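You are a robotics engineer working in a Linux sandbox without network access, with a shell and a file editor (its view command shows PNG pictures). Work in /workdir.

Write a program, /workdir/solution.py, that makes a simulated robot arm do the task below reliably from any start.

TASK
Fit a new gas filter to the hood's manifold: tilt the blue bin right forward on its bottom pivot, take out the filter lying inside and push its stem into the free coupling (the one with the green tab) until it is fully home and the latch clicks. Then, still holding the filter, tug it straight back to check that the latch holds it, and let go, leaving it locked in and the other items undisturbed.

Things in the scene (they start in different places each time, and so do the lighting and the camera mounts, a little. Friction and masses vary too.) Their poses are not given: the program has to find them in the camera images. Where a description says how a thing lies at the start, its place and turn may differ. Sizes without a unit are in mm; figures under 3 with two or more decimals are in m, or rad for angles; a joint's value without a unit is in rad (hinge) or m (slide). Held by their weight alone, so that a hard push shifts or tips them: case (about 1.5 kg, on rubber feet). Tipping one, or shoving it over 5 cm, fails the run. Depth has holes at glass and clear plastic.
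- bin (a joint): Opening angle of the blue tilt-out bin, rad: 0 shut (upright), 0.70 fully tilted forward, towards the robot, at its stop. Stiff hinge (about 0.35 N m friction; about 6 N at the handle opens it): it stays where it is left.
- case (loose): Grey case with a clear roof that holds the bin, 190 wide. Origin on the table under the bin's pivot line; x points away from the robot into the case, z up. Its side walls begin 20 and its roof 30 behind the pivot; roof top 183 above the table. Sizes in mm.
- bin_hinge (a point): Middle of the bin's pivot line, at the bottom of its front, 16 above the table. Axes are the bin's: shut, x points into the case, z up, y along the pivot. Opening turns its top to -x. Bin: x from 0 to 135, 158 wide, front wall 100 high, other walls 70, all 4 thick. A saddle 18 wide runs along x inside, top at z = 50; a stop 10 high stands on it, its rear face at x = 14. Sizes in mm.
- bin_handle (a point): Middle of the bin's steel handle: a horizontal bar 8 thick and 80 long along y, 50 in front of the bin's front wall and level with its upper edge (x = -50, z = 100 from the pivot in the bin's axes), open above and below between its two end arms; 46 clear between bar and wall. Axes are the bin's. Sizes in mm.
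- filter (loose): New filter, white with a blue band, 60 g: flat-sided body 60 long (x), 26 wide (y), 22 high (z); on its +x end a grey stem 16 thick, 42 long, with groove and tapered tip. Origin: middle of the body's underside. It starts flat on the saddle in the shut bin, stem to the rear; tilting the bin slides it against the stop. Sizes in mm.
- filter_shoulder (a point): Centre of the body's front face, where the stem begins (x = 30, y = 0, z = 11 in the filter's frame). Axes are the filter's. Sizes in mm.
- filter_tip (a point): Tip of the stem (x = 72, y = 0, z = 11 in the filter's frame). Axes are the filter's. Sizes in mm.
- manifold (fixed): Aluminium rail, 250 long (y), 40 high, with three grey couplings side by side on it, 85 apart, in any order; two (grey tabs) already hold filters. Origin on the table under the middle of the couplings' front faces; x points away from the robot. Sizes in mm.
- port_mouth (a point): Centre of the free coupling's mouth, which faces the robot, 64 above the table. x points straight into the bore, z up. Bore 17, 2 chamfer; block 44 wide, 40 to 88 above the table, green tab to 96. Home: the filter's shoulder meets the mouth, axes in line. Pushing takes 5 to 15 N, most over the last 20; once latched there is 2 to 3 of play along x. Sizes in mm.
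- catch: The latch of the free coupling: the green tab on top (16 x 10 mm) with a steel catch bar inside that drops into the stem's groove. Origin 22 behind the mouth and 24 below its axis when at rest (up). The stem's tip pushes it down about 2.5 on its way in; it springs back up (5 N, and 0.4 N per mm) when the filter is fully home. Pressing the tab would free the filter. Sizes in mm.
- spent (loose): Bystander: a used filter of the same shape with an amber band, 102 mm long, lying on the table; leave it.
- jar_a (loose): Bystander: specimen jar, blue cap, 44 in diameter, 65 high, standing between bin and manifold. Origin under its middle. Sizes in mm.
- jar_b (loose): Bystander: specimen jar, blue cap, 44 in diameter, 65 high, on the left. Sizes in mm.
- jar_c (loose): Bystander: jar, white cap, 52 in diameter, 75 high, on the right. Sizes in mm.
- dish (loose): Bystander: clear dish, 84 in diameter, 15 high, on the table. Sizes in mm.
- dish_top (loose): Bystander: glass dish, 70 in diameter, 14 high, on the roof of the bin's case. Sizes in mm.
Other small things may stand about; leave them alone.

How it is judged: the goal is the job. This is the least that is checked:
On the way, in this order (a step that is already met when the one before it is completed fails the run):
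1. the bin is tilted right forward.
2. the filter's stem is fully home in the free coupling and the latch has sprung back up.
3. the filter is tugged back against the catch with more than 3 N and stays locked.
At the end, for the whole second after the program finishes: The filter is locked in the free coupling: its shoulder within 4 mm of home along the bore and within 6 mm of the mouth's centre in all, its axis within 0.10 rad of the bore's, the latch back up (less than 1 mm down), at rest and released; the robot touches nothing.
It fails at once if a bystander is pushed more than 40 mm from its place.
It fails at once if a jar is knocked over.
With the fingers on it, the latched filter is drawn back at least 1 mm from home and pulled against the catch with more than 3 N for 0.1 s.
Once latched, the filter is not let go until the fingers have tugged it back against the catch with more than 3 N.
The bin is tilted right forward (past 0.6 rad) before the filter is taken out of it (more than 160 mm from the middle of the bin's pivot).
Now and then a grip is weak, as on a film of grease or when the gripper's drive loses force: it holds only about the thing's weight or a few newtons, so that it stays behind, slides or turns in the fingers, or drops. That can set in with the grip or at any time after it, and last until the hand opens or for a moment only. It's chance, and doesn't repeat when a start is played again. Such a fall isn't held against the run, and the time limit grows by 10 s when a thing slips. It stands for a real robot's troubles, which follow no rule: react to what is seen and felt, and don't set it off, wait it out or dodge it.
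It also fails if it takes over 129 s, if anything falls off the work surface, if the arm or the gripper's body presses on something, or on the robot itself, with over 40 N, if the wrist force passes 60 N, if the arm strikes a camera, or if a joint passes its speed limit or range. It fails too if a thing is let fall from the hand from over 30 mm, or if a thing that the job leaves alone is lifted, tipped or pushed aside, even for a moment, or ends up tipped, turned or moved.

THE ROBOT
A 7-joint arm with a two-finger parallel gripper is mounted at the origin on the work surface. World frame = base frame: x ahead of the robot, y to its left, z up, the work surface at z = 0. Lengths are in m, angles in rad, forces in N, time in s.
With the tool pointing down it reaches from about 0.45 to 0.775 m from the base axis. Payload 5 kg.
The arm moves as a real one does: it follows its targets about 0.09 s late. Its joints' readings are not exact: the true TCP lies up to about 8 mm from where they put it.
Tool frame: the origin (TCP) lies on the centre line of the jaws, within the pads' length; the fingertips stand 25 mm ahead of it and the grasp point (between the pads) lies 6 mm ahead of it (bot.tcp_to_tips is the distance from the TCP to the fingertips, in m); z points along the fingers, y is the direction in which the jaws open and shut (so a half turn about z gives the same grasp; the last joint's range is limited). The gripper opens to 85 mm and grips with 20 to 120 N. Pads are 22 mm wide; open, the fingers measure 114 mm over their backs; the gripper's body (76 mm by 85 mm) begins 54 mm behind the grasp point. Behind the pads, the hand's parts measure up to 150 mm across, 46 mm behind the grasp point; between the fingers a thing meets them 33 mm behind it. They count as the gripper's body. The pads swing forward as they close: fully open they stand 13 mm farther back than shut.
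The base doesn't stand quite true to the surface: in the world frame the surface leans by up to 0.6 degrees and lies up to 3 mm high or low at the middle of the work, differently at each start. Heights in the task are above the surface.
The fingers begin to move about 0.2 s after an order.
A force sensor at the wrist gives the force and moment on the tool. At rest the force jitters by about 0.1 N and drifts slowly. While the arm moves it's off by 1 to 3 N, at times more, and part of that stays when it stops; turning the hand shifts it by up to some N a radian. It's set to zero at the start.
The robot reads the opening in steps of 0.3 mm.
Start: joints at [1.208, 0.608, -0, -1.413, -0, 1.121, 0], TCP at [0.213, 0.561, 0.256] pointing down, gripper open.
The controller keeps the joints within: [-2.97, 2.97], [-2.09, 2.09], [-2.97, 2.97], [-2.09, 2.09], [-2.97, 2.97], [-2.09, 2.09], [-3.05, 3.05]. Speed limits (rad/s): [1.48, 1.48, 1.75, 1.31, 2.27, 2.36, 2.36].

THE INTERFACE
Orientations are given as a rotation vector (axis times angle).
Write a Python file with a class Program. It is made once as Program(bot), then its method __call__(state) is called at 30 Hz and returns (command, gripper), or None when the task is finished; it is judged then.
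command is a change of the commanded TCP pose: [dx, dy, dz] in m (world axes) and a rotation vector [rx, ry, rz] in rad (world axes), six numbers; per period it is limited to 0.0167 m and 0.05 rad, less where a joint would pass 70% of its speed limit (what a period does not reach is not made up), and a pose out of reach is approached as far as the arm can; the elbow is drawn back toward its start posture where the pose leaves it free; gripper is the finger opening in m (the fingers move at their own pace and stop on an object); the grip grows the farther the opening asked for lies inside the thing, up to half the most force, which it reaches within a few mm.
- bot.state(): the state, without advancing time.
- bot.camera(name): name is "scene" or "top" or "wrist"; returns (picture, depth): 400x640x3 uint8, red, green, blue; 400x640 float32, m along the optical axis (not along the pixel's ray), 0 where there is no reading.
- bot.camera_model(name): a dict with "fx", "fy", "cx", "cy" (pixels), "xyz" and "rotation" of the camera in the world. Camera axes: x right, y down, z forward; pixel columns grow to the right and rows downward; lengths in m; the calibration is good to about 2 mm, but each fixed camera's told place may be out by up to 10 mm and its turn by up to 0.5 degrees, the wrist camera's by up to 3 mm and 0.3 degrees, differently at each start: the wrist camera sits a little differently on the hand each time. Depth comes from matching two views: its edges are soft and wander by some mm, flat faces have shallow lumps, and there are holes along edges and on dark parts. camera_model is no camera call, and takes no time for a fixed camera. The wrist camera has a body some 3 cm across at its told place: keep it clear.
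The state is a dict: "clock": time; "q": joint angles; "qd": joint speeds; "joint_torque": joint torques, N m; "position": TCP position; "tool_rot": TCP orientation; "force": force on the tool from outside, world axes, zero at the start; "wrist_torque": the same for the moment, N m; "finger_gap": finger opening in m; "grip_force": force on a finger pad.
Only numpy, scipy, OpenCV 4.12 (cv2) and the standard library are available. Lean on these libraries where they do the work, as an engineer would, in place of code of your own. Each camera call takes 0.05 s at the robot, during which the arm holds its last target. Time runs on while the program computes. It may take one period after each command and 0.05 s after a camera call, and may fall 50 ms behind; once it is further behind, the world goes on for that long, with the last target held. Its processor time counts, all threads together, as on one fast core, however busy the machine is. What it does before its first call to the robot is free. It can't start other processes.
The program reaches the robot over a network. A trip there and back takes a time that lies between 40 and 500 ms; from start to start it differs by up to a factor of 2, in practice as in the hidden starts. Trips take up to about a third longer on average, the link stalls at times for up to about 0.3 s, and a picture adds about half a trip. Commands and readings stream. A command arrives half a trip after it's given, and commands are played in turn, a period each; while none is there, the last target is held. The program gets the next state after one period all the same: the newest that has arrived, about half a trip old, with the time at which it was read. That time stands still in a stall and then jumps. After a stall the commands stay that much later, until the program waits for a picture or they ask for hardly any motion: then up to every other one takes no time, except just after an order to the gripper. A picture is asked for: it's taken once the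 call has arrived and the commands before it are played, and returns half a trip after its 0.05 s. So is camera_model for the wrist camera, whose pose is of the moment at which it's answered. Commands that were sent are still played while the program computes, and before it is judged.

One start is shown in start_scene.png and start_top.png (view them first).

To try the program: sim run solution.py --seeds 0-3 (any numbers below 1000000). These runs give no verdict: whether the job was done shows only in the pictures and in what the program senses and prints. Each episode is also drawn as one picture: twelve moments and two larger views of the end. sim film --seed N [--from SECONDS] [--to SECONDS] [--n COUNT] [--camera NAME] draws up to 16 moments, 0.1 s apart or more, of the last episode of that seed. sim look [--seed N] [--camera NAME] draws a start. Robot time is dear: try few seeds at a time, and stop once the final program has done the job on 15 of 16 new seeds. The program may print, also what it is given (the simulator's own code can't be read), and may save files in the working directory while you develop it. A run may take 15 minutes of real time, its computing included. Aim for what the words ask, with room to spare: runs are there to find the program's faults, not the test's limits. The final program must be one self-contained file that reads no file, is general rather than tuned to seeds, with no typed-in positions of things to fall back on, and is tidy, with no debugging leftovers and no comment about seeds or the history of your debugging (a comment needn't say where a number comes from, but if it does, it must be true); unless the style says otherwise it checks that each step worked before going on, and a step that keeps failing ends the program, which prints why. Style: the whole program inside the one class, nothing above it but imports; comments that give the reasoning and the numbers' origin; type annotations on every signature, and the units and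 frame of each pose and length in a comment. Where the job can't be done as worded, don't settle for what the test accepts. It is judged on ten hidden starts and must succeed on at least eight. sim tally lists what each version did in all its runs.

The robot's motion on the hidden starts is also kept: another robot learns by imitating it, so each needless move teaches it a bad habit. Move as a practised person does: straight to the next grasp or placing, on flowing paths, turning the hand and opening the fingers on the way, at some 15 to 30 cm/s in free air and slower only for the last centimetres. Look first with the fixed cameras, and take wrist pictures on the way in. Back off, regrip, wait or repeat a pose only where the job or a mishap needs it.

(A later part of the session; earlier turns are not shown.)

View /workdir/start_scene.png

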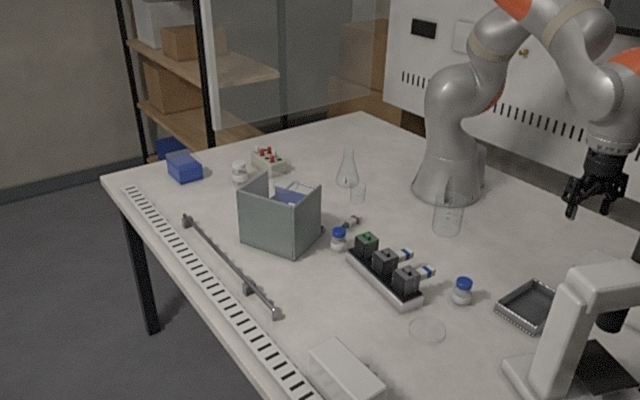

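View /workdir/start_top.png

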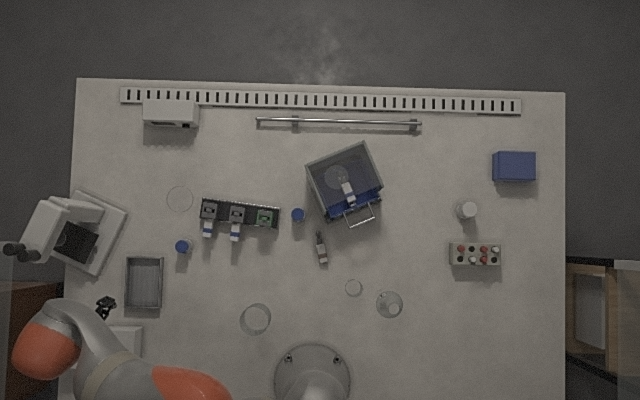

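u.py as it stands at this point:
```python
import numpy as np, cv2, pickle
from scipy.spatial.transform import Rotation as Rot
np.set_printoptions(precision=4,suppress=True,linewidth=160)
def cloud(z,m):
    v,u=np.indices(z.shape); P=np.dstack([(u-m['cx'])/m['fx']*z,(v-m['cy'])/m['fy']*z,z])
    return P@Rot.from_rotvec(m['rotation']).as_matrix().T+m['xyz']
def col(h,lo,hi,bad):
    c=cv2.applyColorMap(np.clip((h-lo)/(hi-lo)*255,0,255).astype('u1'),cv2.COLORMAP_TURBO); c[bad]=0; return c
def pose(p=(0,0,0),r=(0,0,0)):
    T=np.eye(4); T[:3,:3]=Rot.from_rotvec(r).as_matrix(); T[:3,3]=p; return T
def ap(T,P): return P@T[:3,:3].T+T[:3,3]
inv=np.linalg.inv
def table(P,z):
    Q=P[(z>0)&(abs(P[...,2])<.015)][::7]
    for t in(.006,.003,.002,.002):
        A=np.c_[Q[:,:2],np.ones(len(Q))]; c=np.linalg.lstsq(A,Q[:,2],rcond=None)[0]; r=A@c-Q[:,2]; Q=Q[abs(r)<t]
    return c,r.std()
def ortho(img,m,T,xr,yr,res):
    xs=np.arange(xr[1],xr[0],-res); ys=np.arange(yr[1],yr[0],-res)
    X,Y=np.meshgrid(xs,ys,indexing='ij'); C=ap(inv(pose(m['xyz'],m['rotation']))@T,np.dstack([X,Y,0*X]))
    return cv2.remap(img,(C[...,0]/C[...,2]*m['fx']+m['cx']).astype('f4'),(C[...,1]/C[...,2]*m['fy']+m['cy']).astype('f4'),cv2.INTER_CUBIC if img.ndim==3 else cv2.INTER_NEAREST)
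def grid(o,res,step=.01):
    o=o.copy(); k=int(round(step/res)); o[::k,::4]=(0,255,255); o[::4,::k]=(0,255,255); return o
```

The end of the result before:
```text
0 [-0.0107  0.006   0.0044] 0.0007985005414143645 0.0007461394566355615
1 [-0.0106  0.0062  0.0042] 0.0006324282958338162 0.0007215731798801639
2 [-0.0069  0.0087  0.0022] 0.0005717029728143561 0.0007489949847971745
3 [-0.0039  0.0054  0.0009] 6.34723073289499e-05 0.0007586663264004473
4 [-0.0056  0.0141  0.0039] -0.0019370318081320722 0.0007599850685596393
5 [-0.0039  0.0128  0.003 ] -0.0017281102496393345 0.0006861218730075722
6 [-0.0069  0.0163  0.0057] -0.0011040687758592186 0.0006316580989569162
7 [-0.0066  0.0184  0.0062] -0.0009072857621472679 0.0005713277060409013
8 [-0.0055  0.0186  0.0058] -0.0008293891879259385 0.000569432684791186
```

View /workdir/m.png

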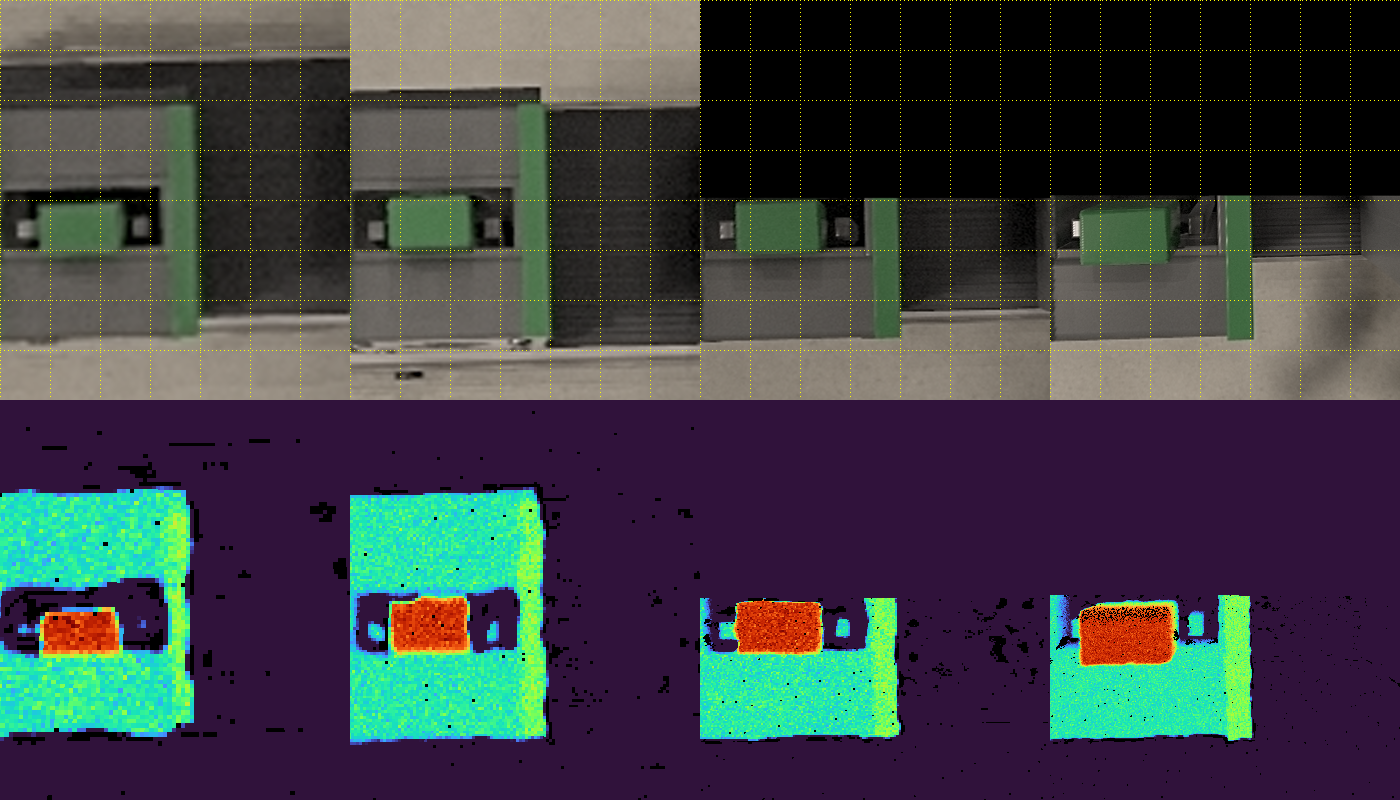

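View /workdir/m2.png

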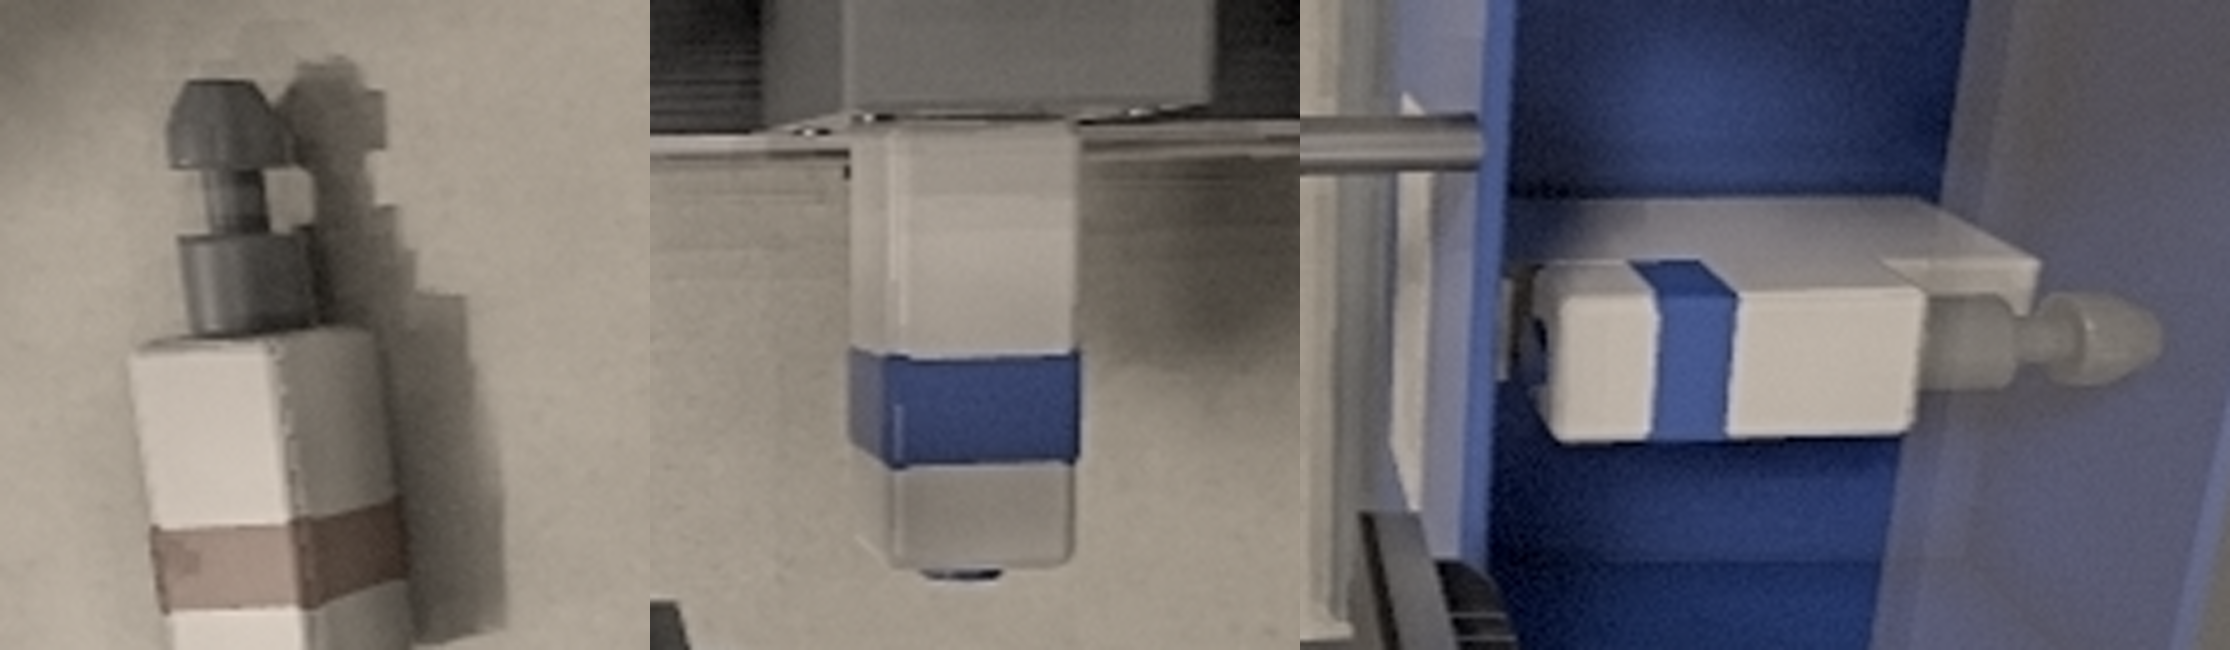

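```bash
cd /workdir; cat > t3.py <<'E'
from u import *
log,pics=pickle.load(open('data/ex1.pkl','rb'))
for k in (8,7,0):
    im,z,m,s,s2,c=pics[k]; P=ap(inv(c),cloud(z,m)); ok=(z>0)&(P[...,2]<.035)&(P[...,0]<.03)&(im.max(2)<90); Q=P[ok]*1e3
    print('gap',s['finger_gap'])
    for zz in range(30,-60,-6):
        q=Q[(Q[:,2]<zz)&(Q[:,2]>zz-6)]
        if len(q)>20: print(zz,np.percentile(q[:,1],[.5,99.5]).round(1),np.percentile(q[:,0],99).round(1),end=' | ')
    print()
# kinematics
def fk(q):
    T=np.eye(4); pts=[]
    for d,ax,a in zip([0,.36,0,.42,0,.4,0],[(0,0,1),(0,1,0),(0,0,1),(0,-1,0),(0,0,1),(0,1,0),(0,0,1)],q):
        T=T@pose((0,0,d),np.array(ax)*a)
    return T
for p in pics[:6]:
    s=p[4]; print(ap(inv(fk(s['q'])),s['position']), Rot.from_matrix(fk(s['q'])[:3,:3].T@pose(r=s['tool_rot'])[:3,:3]).as_rotvec())
im,z,m,s,s2,c=pics[1]; P=cloud(z,m); cf,_=table(P,z);H=P[...,2]-(P[...,0]*cf[0]+P[...,1]*cf[1]+cf[2])
case=pose((.4958,.1798,0),(0,0,np.radians(-7)))
o=[grid(ortho(im[...,::-1].copy(),m,case@pose((0,0,h)),(-.07,.13),(-.1,.1),.0004),.0004) for h in(.1167,.0887,.0667)]
im,z,m,s,s2,c=pics[5];p=np.array([.5414,-.2163]); 
o.append(grid(ortho(im[...,::-1].copy(),m,pose((*p,.075-.0017),(0,0,np.radians(7.5))),(-.08,.02),(-.12,-.02),.0002),.0002))
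o=[a[:500,:500] for a in o]
cv2.imwrite('m.png',np.vstack([np.hstack(o[:2]),np.hstack(o[2:])]))
E
python3 t3.py
```

View /workdir/m.png

```text
gap 0.00804
24 [-34.2  29.4] 9.1 | 18 [-26.   34.1] 9.7 | 12 [-23.7  42.2] 9.9 | 6 [-36.7  44.7] 9.9 | 0 [-34.4  46.5] 9.7 | -6 [-45.   62.3] 10.0 | -12 [-34.3  62.2] 11.2 | -18 [-37.3  64.4] 12.6 | -24 [-37.9  63.8] 12.5 | -30 [-40.3  49.8] 11.5 | -36 [-48.1  56.1] 15.1 | -42 [-52.6  56.7] 16.4 | -48 [-55.   59.2] 16.4 | -54 [-58.6  60. ] 16.5 | 
gap 0.039865000000000005
24 [-38.4  79.5] 8.4 | 18 [-35.9  39.7] 10.0 | 12 [-34.7  78.7] 10.1 | 6 [-39.5  70.6] 10.2 | 0 [-33.6  61.3] 10.2 | -6 [-49.3  62.7] 10.3 | -12 [-37.8  58.9] 10.3 | -18 [-57.5  63.9] 12.6 | -24 [-52.4  64.3] 12.6 | -30 [-53.1  55.1] 11.8 | -36 [-57.9  60. ] 14.1 | -42 [-59.5  64.7] 16.3 | -48 [-59.   62.4] 16.4 | -54 [-60.9  62.6] 16.5 | 
gap 0.08509
24 [-113.4   62.1] 3.1 | 18 [-46.9  59.7] 5.6 | 12 [-57.8  65.8] 9.2 | 6 [-58.6  56.7] 10.1 | 0 [-97.7  57. ] 10.2 | -6 [-83.4  63.3] 10.1 | -12 [-78.2  72.9] 10.2 | -18 [-75.2  64.3] 10.4 | -24 [-81.3  71. ] 10.8 | -30 [-76.5  71.2] 12.6 | -36 [-73.5  74.4] 12.3 | -42 [-72.4  73.8] 12.7 | -48 [-71.8  73.8] 16.3 | -54 [-70.4  72.7] 16.4 | 
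[-0.      0.      0.2744] [-0.      0.      3.1416]
[-0.      0.      0.2744] [-0.      0.      3.1416]
[0.     0.     0.2744] [0.     0.     3.1416]
[0.     0.     0.2744] [0.     0.     3.1416]
[-0.      0.      0.2744] [0.     0.     3.1416]
[0.     0.     0.2744] [-0.      0.      3.1416]
```

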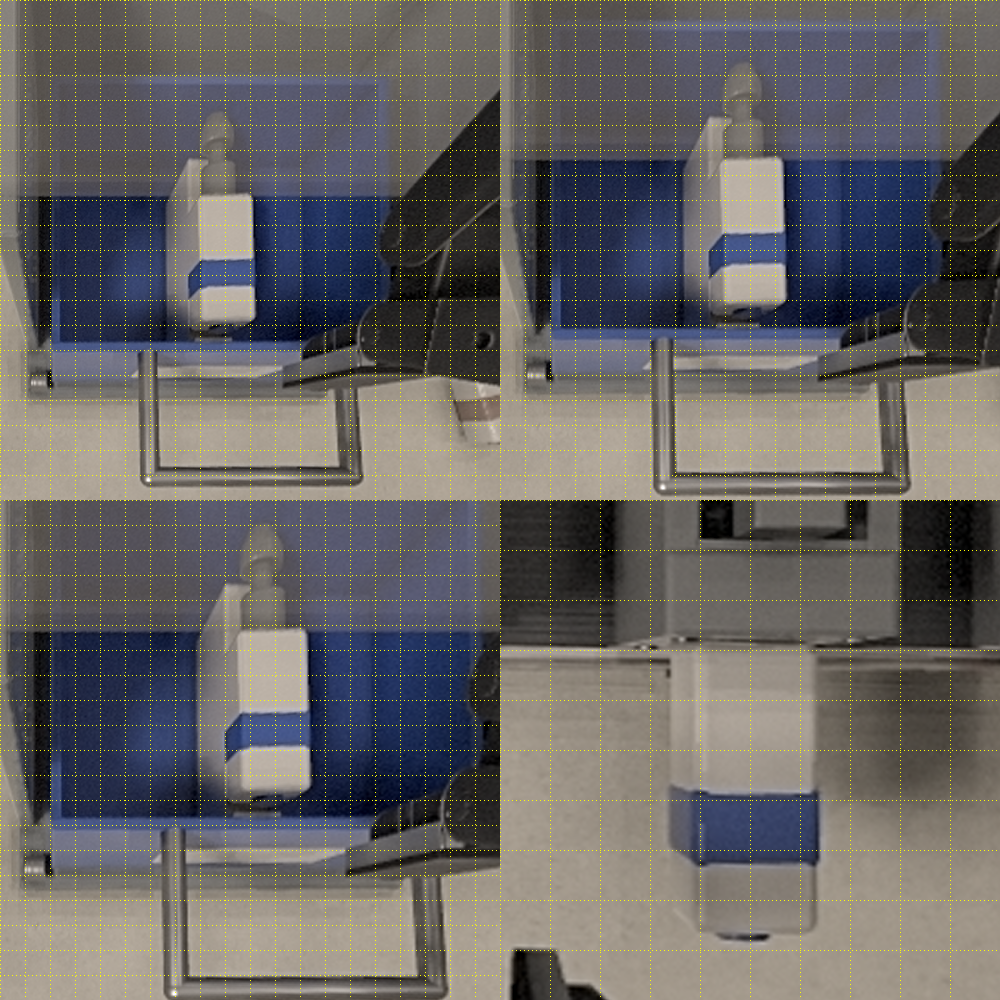

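```bash
cd /workdir; cat > solution.py <<'E'
from typing import Any, Callable, Generator, Optional, Sequence

import cv2
import numpy as np
from scipy.interpolate import BSpline
from scipy.optimize import least_squares
from scipy.spatial.transform import Rotation


class Program:
    Steps = Generator[tuple[np.ndarray, float], None, Any]

    class Failure(Exception):
        """The job cannot go on."""

    class Slip(Exception):
        """The filter is no longer held as it was."""

    PERIOD = 1 / 30
    TRIES = 4
    DOWN = np.diag([1.0, -1.0, -1.0, 1.0])
    SHOULDER = np.array([0.0, 0.0, 0.36])
    WRIST_TO_TCP = 0.2744
    REACH = (0.42, 0.79)
    BIN_STOP = 0.70
    PIVOT_HEIGHT = 0.016
    HANDLE = np.array([-0.050, 0.0, 0.100])
    HANDLE_SHAPE = np.array([[-54, -46, -44, 44, 96, 104, 4],
                             [-54, 4, -44, -36, 96, 104, 4],
                             [-54, 4, 36, 44, 96, 104, 4],
                             [0, 4, -79, 79, 0, 100, 0]]) / 1000
    BIN_SHAPE = np.vstack([HANDLE_SHAPE, np.array([[0, 135, -79, 79, 0, 4, 0],
                                                   [0, 135, -79, -75, 0, 70, 0],
                                                   [0, 135, 75, 79, 0, 70, 0],
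                                                   [131, 135, -79, 79, 0, 70, 0],
                                                   [4, 95, -9, 9, 0, 50, 0],
                                                   [4, 14, -9, 9, 50, 60, 0]]) / 1000])
    BODY_SHAPE = np.array([[-30, 30, -13, 13, -11, 11, 2]]) / 1000
    SHOULDER_X, TIP_X, BAND_X = 0.030, 0.072, -0.007
    STEM_PROFILE = np.array([[30, 46, 46.5, 56.5, 57, 62, 72], [8, 8, 4.5, 4.5, 8, 8, 4]]) / 1000
    PORT_HEIGHT = 0.064

    def __init__(self, bot: Any) -> None:
        self.bot = bot
        self.state = bot.state()
        self.target = self.tool()
        self.opening = 0.085
        self.steps = self.job()

    def __call__(self, state: dict) -> Optional[tuple[np.ndarray, float]]:
        self.state = state
        try:
            return next(self.steps)
        except StopIteration:
            print("done")
        except self.Failure as why:
            print(f"gave up: {why}")
        return None

    def note(self, *a):
        print(f"{self.state['clock']:.1f}", *a)

    # ---- geometry
    @staticmethod
    def pose(xyz: Sequence[float] = (0, 0, 0), rotvec: Sequence[float] = (0, 0, 0)) -> np.ndarray:
        matrix = np.eye(4)
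        matrix[:3, :3] = Rotation.from_rotvec(rotvec).as_matrix()
        matrix[:3, 3] = xyz
        return matrix

    @staticmethod
    def local(frame: np.ndarray, points: np.ndarray) -> np.ndarray:
        return (points - frame[:3, 3]) @ frame[:3, :3]

    @staticmethod
    def world(frame: np.ndarray, points: np.ndarray) -> np.ndarray:
        return points @ frame[:3, :3].T + frame[:3, 3]

    @staticmethod
    def frame(origin: np.ndarray, x_hint: np.ndarray, z_axis: np.ndarray) -> np.ndarray:
        z = z_axis / np.linalg.norm(z_axis)
        y = np.cross(z, x_hint)
        y /= np.linalg.norm(y)
        return np.vstack([np.column_stack([np.cross(y, z), y, z, origin]), [0, 0, 0, 1]])

    @staticmethod
    def shape_distance(shape: np.ndarray, points: np.ndarray) -> np.ndarray:
        low, high, radius = shape[:, 0:6:2], shape[:, 1:6:2], shape[:, 6]
        beyond = np.abs(points[:, None] - (low + high) / 2) - (high - low) / 2 + radius[:, None]
        outside = np.linalg.norm(np.maximum(beyond, 0), axis=2)
        return (outside + np.minimum(beyond.max(axis=2), 0) - radius).min(axis=1)

    def filter_distance(self, points: np.ndarray) -> np.ndarray:
        x = points[:, 0]
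        radial = np.hypot(points[:, 1], points[:, 2]) - np.interp(x, *self.STEM_PROFILE)
        stem = np.maximum(radial, np.maximum(x - self.TIP_X, -x))
        return np.minimum(self.shape_distance(self.BODY_SHAPE, points), stem)

    def fit(self, start: np.ndarray, points: np.ndarray, distance: Callable[[np.ndarray], np.ndarray],
            free: Sequence[int], noise: float) -> np.ndarray:
        if len(points) < 40:
            raise self.Failure("too few depth points to fit a shape to")
        points = self.local(start, points[::len(points) // 800 + 1])

        def moved(values: np.ndarray) -> np.ndarray:
            change = np.zeros(6)
            change[list(free)] = values
            return self.pose(change[:3] * 0.01, change[3:] * 0.2)

        best = least_squares(lambda values: distance(self.local(moved(values), points)) / noise,
                             np.zeros(len(free)), loss="cauchy", ftol=1e-4, max_nfev=25)
        return start @ moved(best.x)

    def tool(self) -> np.ndarray:
        return self.pose(self.state["position"], self.state["tool_rot"])

    def reachable(self, tool: np.ndarray) -> bool:
        wrist = tool[:3, 3] - self.WRIST_TO_TCP * tool[:3, 2]
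        return self.REACH[0] <= np.linalg.norm(wrist - self.SHOULDER) <= self.REACH[1]

    def within_reach(self, tool: np.ndarray) -> np.ndarray:
        """The same tool pose, raised as far as the elbow needs."""
        for rise in np.arange(0, 0.25, 0.005):
            raised = self.pose((0, 0, rise)) @ tool
            if self.reachable(raised):
                return raised
        return tool

    # ---- seeing
    def look(self, name: str = "wrist") -> None:
        picture, self.depth = self.bot.camera(name)
        self.state = self.bot.state()
        self.target = self.tool()
        if name == "wrist":
            self.lens, self.camera = self.wrist_lens, self.target @ self.wrist_mount
        else:
            self.lens = self.bot.camera_model(name)
            self.camera = self.pose(self.lens["xyz"], self.lens["rotation"])
        self.digest(picture)

    def digest(self, picture: np.ndarray) -> None:
        rows, columns = np.indices(self.depth.shape, np.float32)
        rays = np.dstack([(columns - self.lens["cx"]) / self.lens["fx"],
                          (rows - self.lens["cy"]) / self.lens["fy"], np.ones_like(rows)])
        self.rays = rays @ self.camera[:3, :3].T
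        self.points = self.camera[:3, 3] + self.rays * self.depth[..., None]
        red, green, blue = cv2.split(cv2.GaussianBlur(picture.astype(np.float32), (0, 0), 0.7))
        self.greenness = (green - np.maximum(red, blue)) / (green + 20)
        self.blue = blue - red > 0.25 * (blue + 20)
        flat = self.points[::5, ::5][self.depth[::5, ::5] > 0]
        flat = flat[np.hypot(flat[:, 0], flat[:, 1]) < 0.85]
        terms = np.column_stack([flat[:, :2], np.ones(len(flat))])
        plane = np.zeros(3)
        for band in (0.025, 0.008, 0.004, 0.002):
            near = np.abs(flat[:, 2] - terms @ plane) < band
            plane = np.linalg.lstsq(terms[near], flat[near, 2], rcond=None)[0]
        self.table = self.frame(np.array([0, 0, plane[2]]), np.array([1, 0, 0]), np.array([-plane[0], -plane[1], 1]))
        self.heights = np.where(self.depth > 0, (self.points - self.table[:3, 3]) @ self.table[:3, 2], np.nan)

    def pixels(self, points: np.ndarray) -> tuple[np.ndarray, np.ndarray, np.ndarray]:
        x, y, z = np.moveaxis(self.local(self.camera, points), -1, 0)
        rows = np.rint(y / z * self.lens["fy"] + self.lens["cy"]).clip(0, self.depth.shape[0] - 1)
        columns = np.rint(x / z * self.lens["fx"] + self.lens["cx"]).clip(0, self.depth.shape[1] - 1)
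        return rows.astype(int), columns.astype(int), z

    def on_table(self, frame: np.ndarray, height: float) -> np.ndarray:
        x, y, _ = self.local(self.table, frame[:3, 3])
        return self.frame(self.world(self.table, np.array([x, y, height])), frame[:3, 0], self.table[:3, 2])

    def match(self, image: np.ndarray, template: np.ndarray, height: float, around: np.ndarray,
              span: float) -> tuple[float, np.ndarray]:
        cell = 0.003
        half = (np.array(template.shape) - 1) // 2
        reach = half + int(span / cell)
        grid = np.dstack([*(np.mgrid[-reach[0]:reach[0] + 1, -reach[1]:reach[1] + 1] * cell), np.zeros(2 * reach + 1)])

        def tried(yaw: float) -> tuple[float, np.ndarray, float]:
            frame = self.on_table(self.pose(around, (0, 0, yaw)), height)
            rows, columns, _ = self.pixels(self.world(frame, grid))
            scores = cv2.matchTemplate(image[rows, columns], template, cv2.TM_CCOEFF_NORMED)
            _, score, _, (column, row) = cv2.minMaxLoc(scores)
            return score, frame @ self.pose(grid[row + half[0], column + half[1]]), yaw

        rough = max(map(tried, np.radians(np.arange(-48, 49, 6))), key=lambda result: result[0])[2]
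        return max(map(tried, rough + np.radians(np.arange(-3, 4))), key=lambda result: result[0])[:2]

    def survey(self) -> None:
        self.look("top")
        x, y = np.mgrid[-35:36, -50:51] * 3
        holes = cv2.morphologyEx((self.depth == 0).astype(np.uint8), cv2.MORPH_OPEN, np.ones((7, 7)))
        roof = ((abs(x) <= 70) & (abs(y) <= 95)).astype(np.float32)
        _, _, stats, centres = cv2.connectedComponentsWithStats(holes)
        found = []
        for area, (column, row) in zip(stats[1:, cv2.CC_STAT_AREA], centres[1:].astype(int)):
            ray = self.rays[row, column]
            middle = self.camera[:3, 3] + ray * (0.183 - self.camera[2, 3]) / ray[2]
            if area > 2000 and np.hypot(*middle[:2]) < 0.85:
                found.append(self.match(holes.astype(np.float32), roof, 0.183, middle, 0.06))
        score, roof_pose = max(found, key=lambda result: result[0], default=(0, None))
        self.note("roof", score)
        if score < 0.6:
            raise self.Failure("the case's roof is not to be seen from above")
        self.hinge = roof_pose @ self.pose((-0.100, 0, self.PIVOT_HEIGHT - 0.183))
        self.tilt = 0.0

        raised = (self.heights > 0.03) & (self.heights < 0.12) & (np.hypot(self.points[..., 0], self.points[..., 1]) < 0.85)
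        green = cv2.GaussianBlur(np.where(raised, self.greenness, 0).clip(0), (0, 0), 4)
        spot = self.points[raised][green[raised].argmax()]
        relief = cv2.medianBlur(np.nan_to_num(self.heights, nan=0.04).clip(0, 0.1).astype(np.float32), 3)
        x, y = np.mgrid[-28:29, -75:76] * 3
        found = []
        for slot in (-85, 0, 85):
            across = y + slot
            keep = abs(across[0]) <= 140
            shape = np.where((x > -3) & (x < 57) & (abs(across) < 125), 0.04, 0)
            for coupling in (-85, 0, 85):
                shape[(x >= 0) & (x < 48) & (abs(across - coupling) < 22)] = 0.088
                if coupling != slot:
                    shape[(x >= -60) & (x < 0) & (abs(across - coupling) < 13)] = 0.075
            found.append(self.match(relief, shape.astype(np.float32), 0.07, spot, 0.04))
        score, port = max(found, key=lambda result: result[0])
        self.note("manifold", [round(f[0], 2) for f in found])
        if score < 0.5:
            raise self.Failure("no manifold with a green coupling is to be seen from above")
        self.port = self.on_table(port, self.PORT_HEIGHT)

    def bin_pose(self, tilt: Optional[float] = None) -> np.ndarray:
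        return self.hinge @ self.pose(rotvec=(0, -(self.tilt if tilt is None else tilt), 0))

    def beyond_hand(self) -> np.ndarray:
        return (self.heights > 0.004) & ((self.points - self.target[:3, 3]) @ self.target[:3, 2] > 0.03)

    def find_shut_bin(self) -> None:
        rough = self.on_table(self.hinge, self.PIVOT_HEIGHT)
        points = self.points[np.abs(self.heights - 0.116) < 0.008]
        x, y, _ = self.local(rough, points).T
        points = points[(x > -0.09) & (x < 0.03) & (np.abs(y) < 0.065)]
        hinge = rough
        for noise in (0.01, 0.002):
            hinge = self.fit(hinge, points, lambda p: self.shape_distance(self.HANDLE_SHAPE, p), (0, 1, 5), noise)
        share = np.mean(np.abs(self.shape_distance(self.HANDLE_SHAPE, self.local(hinge, points))) < 0.003)
        self.note("handle", share, len(points), self.local(rough, hinge[:3, 3]))
        if share < 0.7:
            raise self.Failure("the bin's handle is not where the case is")
        self.port[:2, 3] += hinge[:2, 3] - rough[:2, 3]
        self.hinge = hinge

    def find_tilt(self) -> None:
        points = self.points[::3, ::3][self.beyond_hand()[::3, ::3]]
        points = points[(np.abs(self.local(self.hinge, points)) < (0.15, 0.085, 0.16)).all(axis=1)]
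        few = points[::len(points) // 400 + 1]

        def misses(tilt: float) -> float:
            return np.minimum(np.abs(self.shape_distance(self.BIN_SHAPE, self.local(self.bin_pose(tilt), few))), 0.005).sum()

        start = self.bin_pose(min(np.linspace(0, self.BIN_STOP, 15), key=misses))
        seen = self.fit(start, points, lambda p: self.shape_distance(self.BIN_SHAPE, p), range(6), 0.001)
        self.tilt = float(np.arcsin(seen[:3, 0] @ self.table[:3, 2]))
        hinge = seen @ self.pose(rotvec=(0, self.tilt, 0))
        self.note("tilt", self.tilt, self.local(self.hinge, hinge[:3, 3]))
        self.hinge = hinge

    def filter_agreement(self, pose: np.ndarray, width: float) -> float:
        x, y = (grid.ravel() for grid in np.meshgrid(np.arange(-0.026, 0.027, 0.004), (-0.007, 0, 0.007)))
        face = np.column_stack([x, y, np.full_like(x, 0.024 - width / 2)])
        stem = np.array([[along, 0, 0.008] for along in (0.034, 0.038, 0.042, 0.059, 0.062)])
        samples = np.vstack([face, stem])
        rows, columns, depth = self.pixels(self.world(pose, samples))
        from_band = np.abs(samples[:, 0] - self.BAND_X)
        colour = np.where(self.blue[rows, columns], from_band < 0.009, from_band > 0.005)
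        return float(np.mean(colour & (np.abs(self.depth[rows, columns] - depth) < 0.004)))

    def find_filter(self, region: np.ndarray, widths: Sequence[float] = (0.026, 0.022)) -> Optional[np.ndarray]:
        band = cv2.morphologyEx((region & self.blue).astype(np.uint8), cv2.MORPH_OPEN, np.ones((2, 2)))
        count, labels, stats, _ = cv2.connectedComponentsWithStats(band)
        random = np.random.default_rng(0)
        guesses = []
        for label in 1 + np.flatnonzero(stats[1:, cv2.CC_STAT_AREA] > 40):
            blob = self.points[labels == label]
            if not 0.015 < np.linalg.norm(np.ptp(blob, axis=0)) < 0.06:
                continue
            a, b, c = blob[random.integers(len(blob), size=(3, 60))]
            normals = np.cross(b - a, c - a)
            normals /= np.linalg.norm(normals, axis=1, keepdims=True) + 1e-12
            on_plane = (np.abs(blob @ normals.T - (a * normals).sum(axis=1)) < 0.001) & normals.any(axis=1)
            face = blob[on_plane[:, on_plane.sum(axis=0).argmax()]]
            centre = face.mean(axis=0)
            axes = np.linalg.svd(face - centre, full_matrices=False)[2]
            on_band = self.frame(centre, axes[1], axes[2] * np.sign(axes[2] @ (self.camera[:3, 3] - centre)))
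            for width in widths:
                to_middle = self.pose((-self.BAND_X, 0, width / 2 - 0.024))
                poses = [on_band @ self.pose(rotvec=(0, 0, yaw)) @ to_middle for yaw in np.arange(24) * np.pi / 12]
                guesses.append((max(poses, key=lambda pose: self.filter_agreement(pose, width)), width, blob))
        best, best_count = None, 0
        points = self.points[region]
        for pose, width, blob in guesses:
            if self.filter_agreement(pose, width) < 0.5:
                continue
            roll = self.pose(rotvec=(0 if width > 0.024 else np.pi / 2, 0, 0))
            pose = pose @ roll
            near = points[np.linalg.norm(points - pose[:3, 3], axis=1) < 0.08]
            for margin in (0.008, 0.003):
                close = near[self.filter_distance(self.local(pose, near)) < margin]
                pose = self.fit(pose, close, self.filter_distance, range(6), 0.0007)
            shift = np.percentile(self.local(pose, blob)[:, 0], (5, 95)).mean() - self.BAND_X
            pose = pose @ self.pose((shift, 0, 0))
            agreement = self.filter_agreement(pose @ roll.T, width)
            count = np.sum(np.abs(self.filter_distance(self.local(pose, near))) < 0.0008)
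            self.note("filter", width, round(agreement, 2), count, len(close), round(shift, 4))
            if agreement > 0.7 and count > best_count:
                best, best_count = pose, count
        return best

    def find_port(self) -> None:
        port = self.on_table(self.port, self.PORT_HEIGHT)
        green = self.greenness > 0.15
        near = green & (np.linalg.norm(self.points - port[:3, 3], axis=2) < 0.09) & (np.abs(self.heights - 0.089) < 0.003)
        if near.sum() < 150:
            raise self.Failure("the green coupling is not in the wrist camera's view")
        top = np.median(self.heights[near])
        port = self.on_table(port, top - 0.0253)
        rays = self.rays[green & ~(self.heights > top + 0.003)] @ port[:3, :3]
        eye = self.local(port, self.camera[:3, 3])
        x, y, _ = (eye + rays * (0.0253 - eye[2]) / rays[:, 2:]).T
        middle = np.percentile(self.local(port, self.points[near])[:, 1], (2, 98)).mean()
        strips = (np.abs(np.abs(y - middle) - 0.020) < 0.006) & (np.abs(x) < 0.07)
        x, y, side = x[strips], y[strips], np.sign(y[strips] - middle)
        ends = np.array([np.percentile(x[side == s], (0.5, 99.5)) for s in (-1, 1)])
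        inner = (x > ends[:, 0].max() + 0.002) & (x < ends[:, 1].min() - 0.002)
        front = ends[:, 0].mean()
        terms = np.column_stack([np.ones_like(x), x - front, side])
        across, slope, half_gap = np.linalg.lstsq(terms[inner], y[inner], rcond=None)[0]
        self.note("port", top, front, across, np.degrees(slope), half_gap, ends[:, 1] - ends[:, 0])
        self.port = port @ self.pose((front, across, 0), (0, 0, np.arctan(slope)))

    # ---- moving
    def step(self, target: np.ndarray) -> tuple[np.ndarray, float]:
        turn = Rotation.from_matrix(target[:3, :3] @ self.target[:3, :3].T).as_rotvec()
        command = np.concatenate([target[:3, 3] - self.target[:3, 3], turn])
        self.target = target
        return command, self.opening

    def path(self, poses: Sequence[np.ndarray], speed: float) -> np.ndarray:
        corners = np.array([self.target, *poses])
        x, y, z = corners[:, :3, 3].T
        bearing = np.arctan2(y, x)
        yaw, pitch, roll = Rotation.from_matrix((corners @ self.DOWN)[:, :3, :3]).as_euler("ZYX").T
        twist = (yaw - bearing + np.pi) % (2 * np.pi) - np.pi
        degree = min(2, len(poses))
        knots = np.pad(np.linspace(0, 1, len(corners) - degree + 1), degree, mode="edge")
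        spline = BSpline(knots, np.column_stack([np.hypot(x, y), bearing, z, twist, pitch, roll]), degree)

        def along(places: np.ndarray) -> np.ndarray:
            radius, bearing, z, twist, pitch, roll = spline(places).T
            result = np.tile(np.eye(4), (len(places), 1, 1))
            result[:, :3, :3] = Rotation.from_euler("ZYX", np.column_stack([bearing + twist, pitch, roll])).as_matrix()
            result[:, :3, 3] = np.column_stack([radius * np.cos(bearing), radius * np.sin(bearing), z])
            return result @ self.DOWN

        places = np.linspace(0, 1, 150)
        samples = along(places)
        tcp = samples[:, :3, 3]
        wrist = tcp - self.WRIST_TO_TCP * samples[:, :3, 2]
        turns = Rotation.from_matrix(samples[:, :3, :3])
        swing = np.linalg.norm(np.diff(spline(places)[:, 3:], axis=0), axis=1)
        bend = np.linalg.norm(np.diff(tcp, 2, axis=0), axis=1)
        durations = np.max([np.linalg.norm(np.diff(tcp, axis=0), axis=1) / speed,
                            np.linalg.norm(np.diff(wrist, axis=0), axis=1) / 0.30,
                            np.abs(np.diff(np.linalg.norm(wrist - self.SHOULDER, axis=1))) / 0.17,
                            (turns[1:] * turns[:-1].inv()).magnitude() / 1.2, swing / 1.2,
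                            np.sqrt(np.append(bend, 0) / 1.2)], axis=0)
        times = np.append(0, np.cumsum(durations + 1e-6))
        ticks = int(times[-1] / self.PERIOD) + 1
        progress = np.cumsum(np.convolve(np.ones(ticks), np.hanning(15)[1:-1]))
        return along(np.interp(progress / progress[-1] * times[-1], times, places))

    def glide(self, poses: Sequence[np.ndarray], speed: float = 0.28, watch: Optional[Callable[[], None]] = None,
              opening: Optional[float] = None, opening_at: float = 1.0) -> Steps:
        targets = self.path(poses, speed)
        rest = self.state["force"]
        for index, target in enumerate(targets):
            if opening is not None and index >= min(opening_at * len(targets), len(targets) - 5):
                self.opening = opening
            if np.linalg.norm(self.state["force"] - rest) > 30:
                raise self.Failure("the hand ran into something")
            if watch:
                watch()
            yield self.step(target)

    def wait(self, ready: Callable[[], bool], patience: float) -> Steps:
        deadline = self.state["clock"] + patience
        while not ready() and self.state["clock"] < deadline:
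            yield self.step(self.target)
        return ready()

    # ---- the job
    def handle_grasps(self) -> list[np.ndarray]:
        """Tool poses along the handle's arc."""
        def grasp(tilt: float, sideways: float, outward: float) -> np.ndarray:
            bar = self.local(self.hinge, self.world(self.bin_pose(tilt), self.HANDLE))
            return (self.hinge @ self.pose(bar, (0, outward, 0)) @ self.pose(rotvec=(sideways, 0, 0))
                    @ self.pose((0, 0, self.bot.tcp_to_tips - 0.008), (0, 0, np.pi / 2)) @ self.DOWN)

        leans = sorted(((sideways, outward) for sideways in np.arange(-12, 13) * 0.05 for outward in np.arange(8) * 0.03),
                       key=lambda lean: np.hypot(lean[0], 3 * lean[1]))
        for lean in leans:
            if self.reachable(grasp(self.BIN_STOP, *lean)):
                self.note("handle lean", lean)
                return [grasp(tilt, *lean) for tilt in np.linspace(self.tilt, self.BIN_STOP, 12)]
        raise self.Failure("the bin's handle is out of reach")

    def filter_grasp(self, pose: np.ndarray) -> np.ndarray:
        upright = max((pose @ self.pose(rotvec=(quarter * np.pi / 2, 0, 0)) for quarter in range(4)), key=lambda p: p[2, 2])
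        for lean in np.radians(np.arange(25, 36)):
            tips = (-0.013, 0, -0.0095 + 0.011 * abs(np.sin(lean)))
            grasp = upright @ self.pose(tips, (0, lean, 0)) @ self.pose((0, 0, self.bot.tcp_to_tips - 0.001)) @ self.DOWN
            if self.reachable(grasp):
                break
        self.note("lean", np.degrees(lean))
        return grasp

    def open_bin(self) -> Steps:
        arc = self.handle_grasps()
        self.opening = 0.036
        yield from self.glide([self.pose((0, 0, 0.04)) @ arc[0], arc[0]], 0.15, opening=0.0065)
        yield from self.wait(lambda: self.state["finger_gap"] < 0.011, 2.0)
        yield from self.glide(arc[1:], 0.07, opening=0.020)
        yield from self.wait(lambda: self.state["finger_gap"] > 0.011, 2.0)
        self.tilt = self.BIN_STOP
        view = self.within_reach(self.pose((0, 0, 0.07)) @ self.filter_grasp(self.bin_pose() @ self.pose((0.044, 0, 0.061))))
        yield from self.glide([self.pose((0, 0, 0.05)) @ self.target, self.within_reach(self.pose((0, 0, 0.11)) @ self.target), view], opening=0.050, opening_at=0.4)
        self.look()
        self.find_tilt()

    def holding(self, tip: Sequence[float], pitch: float = 0.0) -> np.ndarray:
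        """Tool pose that puts the filter's tip at `tip` in the port's frame."""
        return self.port @ self.pose(tip, (0, -pitch, 0)) @ np.linalg.inv(self.tip_in_hand)

    def hold(self, pose: np.ndarray) -> None:
        in_hand = np.linalg.inv(self.target) @ pose @ self.pose((self.TIP_X, 0, 0))
        self.note("in hand", in_hand[:3, 3], np.degrees(np.arctan2(-in_hand[2, 0], in_hand[0, 0])), np.degrees(in_hand[1, 0]))
        axis = in_hand[:3, 0] * (1, 0, 1)
        self.tip_in_hand = self.frame(in_hand[:3, 3], axis, np.cross(axis, (0, -1, 0)))

    def job(self) -> Steps:
        self.wrist_lens = self.bot.camera_model("wrist")
        self.wrist_mount = np.linalg.inv(self.target) @ self.pose(self.wrist_lens["xyz"], self.wrist_lens["rotation"])
        self.survey()
        self.opening = 0.036
        view = self.within_reach(self.pose((0, 0, 0.085)) @ self.handle_grasps()[0])
        over = self.pose((0, 0, 0.05)) @ view
        yield from self.glide([over, view])
        self.look()
        self.find_shut_bin()
        yield from self.open_bin()
        region = self.beyond_hand()
        region[region] = self.shape_distance(self.BIN_SHAPE, self.local(self.bin_pose(), self.points[region])) > 0.004
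        pose = self.find_filter(region & (np.abs(self.local(self.hinge, self.points)) < (0.12, 0.08, 0.2)).all(axis=2))
        self.note("in bin", self.local(self.bin_pose(), pose[:3, 3]), Rotation.from_matrix(self.bin_pose()[:3, :3].T @ pose[:3, :3]).as_rotvec())
        grasp = self.filter_grasp(pose)
        yield from self.glide([self.pose((0, 0, 0.03)) @ grasp, grasp], 0.15, opening=0.015)
        yield from self.wait(lambda: self.state["grip_force"] > 20, 2.0)
        self.hold(pose)
        view = self.holding((-0.008, 0, 0.05), 0.25)
        lift = self.pose(0.05 * self.bin_pose()[:3, 2]) @ self.target
        for _ in range(20):
            if not self.reachable(lift):
                lift = lift @ self.pose(rotvec=(0, -0.02, 0))
        clear = self.hinge @ self.pose((-0.06, 0, 0.215)) @ self.DOWN
        side = self.local(self.hinge, view[:3, 3])
        past = self.pose(self.hinge[:3, :3] @ ((side - (-0.06, 0, 0)) * (1, 1, 0) * min(1, 0.17 / abs(side[1])))) @ clear
        yield from self.glide([lift, clear, past, view], opening=None)
        self.look()
        self.find_port()
        pose = self.find_filter((self.depth > 0) & (np.linalg.norm(self.points - self.target[:3, 3], axis=2) < 0.09) & (self.heights > 0.07))
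        self.hold(pose)
        yield from self.glide([self.holding((-0.012, 0, 0.0)), self.holding((-0.008, 0, 0)), self.holding((-0.002, 0, 0))], 0.12)
        rest = self.state["force"]
        x = -0.002
        while x < 0.048 and (rest - self.state["force"]) @ self.port[:3, 0] < 22:
            x += (0.015 if x < 0.038 else 0.003) * self.PERIOD
            yield self.step(self.holding((x, 0, 0)))
        while x > 0.03 and (rest - self.state["force"]) @ self.port[:3, 0] > -15:
            x -= 0.003 * self.PERIOD
            yield self.step(self.holding((x, 0, 0)))
        yield from self.glide([self.holding((x + 0.002, 0, 0))], opening=0.05)
        yield from self.wait(lambda: self.state["finger_gap"] > 0.04, 2.0)
        yield from self.glide([self.pose((0, 0, 0.06)) @ self.target])
        self.look()
        self.find_port()
E
cat > devtail.py <<'E'

import pickle, os, traceback
np.set_printoptions(precision=4, suppress=True, linewidth=170)
Base = Program
class Program(Base):
    def __init__(s, bot):
        s.LOG=[]; s.PICS=[]; super().__init__(bot)
    def digest(s, picture):
        s.PICS.append(dict(im=picture, depth=s.depth, lens=s.lens, camera=s.camera, state=s.state, target=s.target.copy(),
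            **{k:np.copy(getattr(s,k)) for k in ('hinge','tilt','port','tip_in_hand') if hasattr(s,k)}))
        super().digest(picture)
    def __call__(s, st):
        s.LOG.append((st, s.target.copy(), s.opening, getattr(s,'port',np.eye(4)).copy(), getattr(s,'tip_in_hand',np.eye(4)), getattr(s,'hinge',np.eye(4))))
        try: r = super().__call__(st)
        except Exception: print(traceback.format_exc()); r = None
        if r is None:
            k=len([f for f in os.listdir('data') if f.startswith('r')]); print('saved', k)
            pickle.dump((s.LOG, s.PICS), open(f'data/r{k}.pkl','wb'))
        return r
E
cat > t4.py <<'E'
from u import *
import solution, time
for k in range(12):
    d=pickle.load(open(f'data/g{k}.pkl','rb'))
    class B:
        tcp_to_tips=.025
        def state(s): return d['s0']
        def camera(s,n): return d[n]
        def camera_model(s,n): return d[n+'_m']
    p=solution.Program(B()); t=time.process_time(); p.survey(); t=time.process_time()-t
    y=lambda T:np.degrees(np.arctan2(T[1,0],T[0,0])).round(1)
    print(k,p.hinge[:3,3],y(p.hinge),p.port[:3,3],y(p.port),t, p.local(p.hinge,p.port[:3,3])); p.handle_grasps()
E
OMP_NUM_THREADS=1 python3 t4.py
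```

```text
0.0 roof 0.9725568890571594
0.0 manifold [0.25, 0.5, 0.92]
0 [0.497  0.1827 0.0208] -8.0 [ 0.539  -0.2055  0.0656] 6.0 0.16362088199999997 [ 0.0955 -0.3782  0.048 ]
0.0 handle lean (np.float64(0.0), np.float64(0.0))
0.0 roof 0.9721671342849731
0.0 manifold [0.21, 0.51, 0.82]
1 [ 0.5042 -0.1828  0.006 ] 3.0 [0.5516 0.301  0.0573] -8.0 0.15140911599999995 [0.0722 0.4811 0.048 ]
0.0 handle lean (np.float64(0.0), np.float64(0.0))
0.0 roof 0.8875733017921448
0.0 manifold [0.25, 0.45, 0.8]
2 [0.5486 0.2851 0.0236] 1.0 [ 0.6002 -0.0022  0.0691] -14.0 0.14039358400000002 [ 0.0469 -0.2878  0.048 ]
0.0 handle lean (np.float64(0.0), np.float64(0.0))
0.0 roof 0.9730004668235779
0.0 manifold [0.43, 0.84, 0.43]
3 [ 0.5149 -0.1423  0.0198] 5.0 [0.5518 0.1628 0.0676] -10.0 0.14482876500000008 [0.0637 0.3006 0.048 ]
0.0 handle lean (np.float64(0.0), np.float64(0.0))
0.0 roof 0.9764077663421631
0.0 manifold [0.23, 0.39, 0.81]
4 [0.559  0.1732 0.0156] -7.0 [ 0.5851 -0.1382  0.0631] -9.0 0.1359999409999999 [ 0.0634 -0.3059  0.048 ]
0.0 handle lean (np.float64(0.0), np.float64(0.0))
0.0 roof 0.9784447550773621
0.0 manifold [0.79, 0.4, 0.34]
5 [ 0.4615 -0.1367  0.0155] -5.0 [0.5773 0.0902 0.0656] -15.0 0.1334976710000002 [0.0955 0.2365 0.048 ]
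0.0 handle lean (np.float64(0.25), np.float64(0.06))
0.0 roof 0.8636699318885803
0.0 manifold [0.21, 0.45, 0.88]
6 [0.4479 0.2303 0.0195] 9.0 [ 0.6153 -0.148   0.0684] -5.0 0.1444745650000001 [ 0.1058 -0.4     0.048 ]
0.0 handle lean (np.float64(-0.1), np.float64(0.0))
0.0 roof 0.9816088080406189
0.0 manifold [0.63, 0.87, 0.43]
7 [ 0.4776 -0.2099  0.0096] -16.0 [0.4916 0.3172 0.0622] 9.0 0.14631407499999982 [-0.1315  0.5111  0.048 ]
0.0 handle lean (np.float64(0.05), np.float64(0.0))
0.0 roof 0.8960270285606384
0.0 manifold [0.8, 0.4, 0.23]
8 [0.545  0.2439 0.017 ] 10.0 [ 0.5155 -0.2846  0.0651] -2.0 0.14464274499999985 [-0.1209 -0.5153  0.048 ]
0.0 handle lean (np.float64(0.0), np.float64(0.0))
0.0 roof 0.9781403541564941
0.0 manifold [0.46, 0.84, 0.46]
9 [ 0.5823 -0.0951  0.0152] 12.0 [0.5826 0.2528 0.0617] 12.0 0.13887242200000016 [0.0723 0.3401 0.048 ]
0.0 handle lean (np.float64(0.0), np.float64(0.0))
0.0 roof 0.8939254283905029
0.0 manifold [0.9, 0.47, 0.33]
10 [0.5307 0.2443 0.0188] 5.0 [ 0.5994 -0.2632  0.0608] 12.0 0.13740715199999998 [ 0.0238 -0.511   0.048 ]
0.0 handle lean (np.float64(0.0), np.float64(0.0))
0.0 roof 0.9646245241165161
0.0 manifold [0.14, 0.47, 0.88]
11 [0.5173 0.2645 0.011 ] -17.0 [ 0.4602 -0.0204  0.0599] -10.0 0.14423470400000005 [ 0.0288 -0.2893  0.048 ]
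0.0 handle lean (np.float64(0.0), np.float64(0.0))
```

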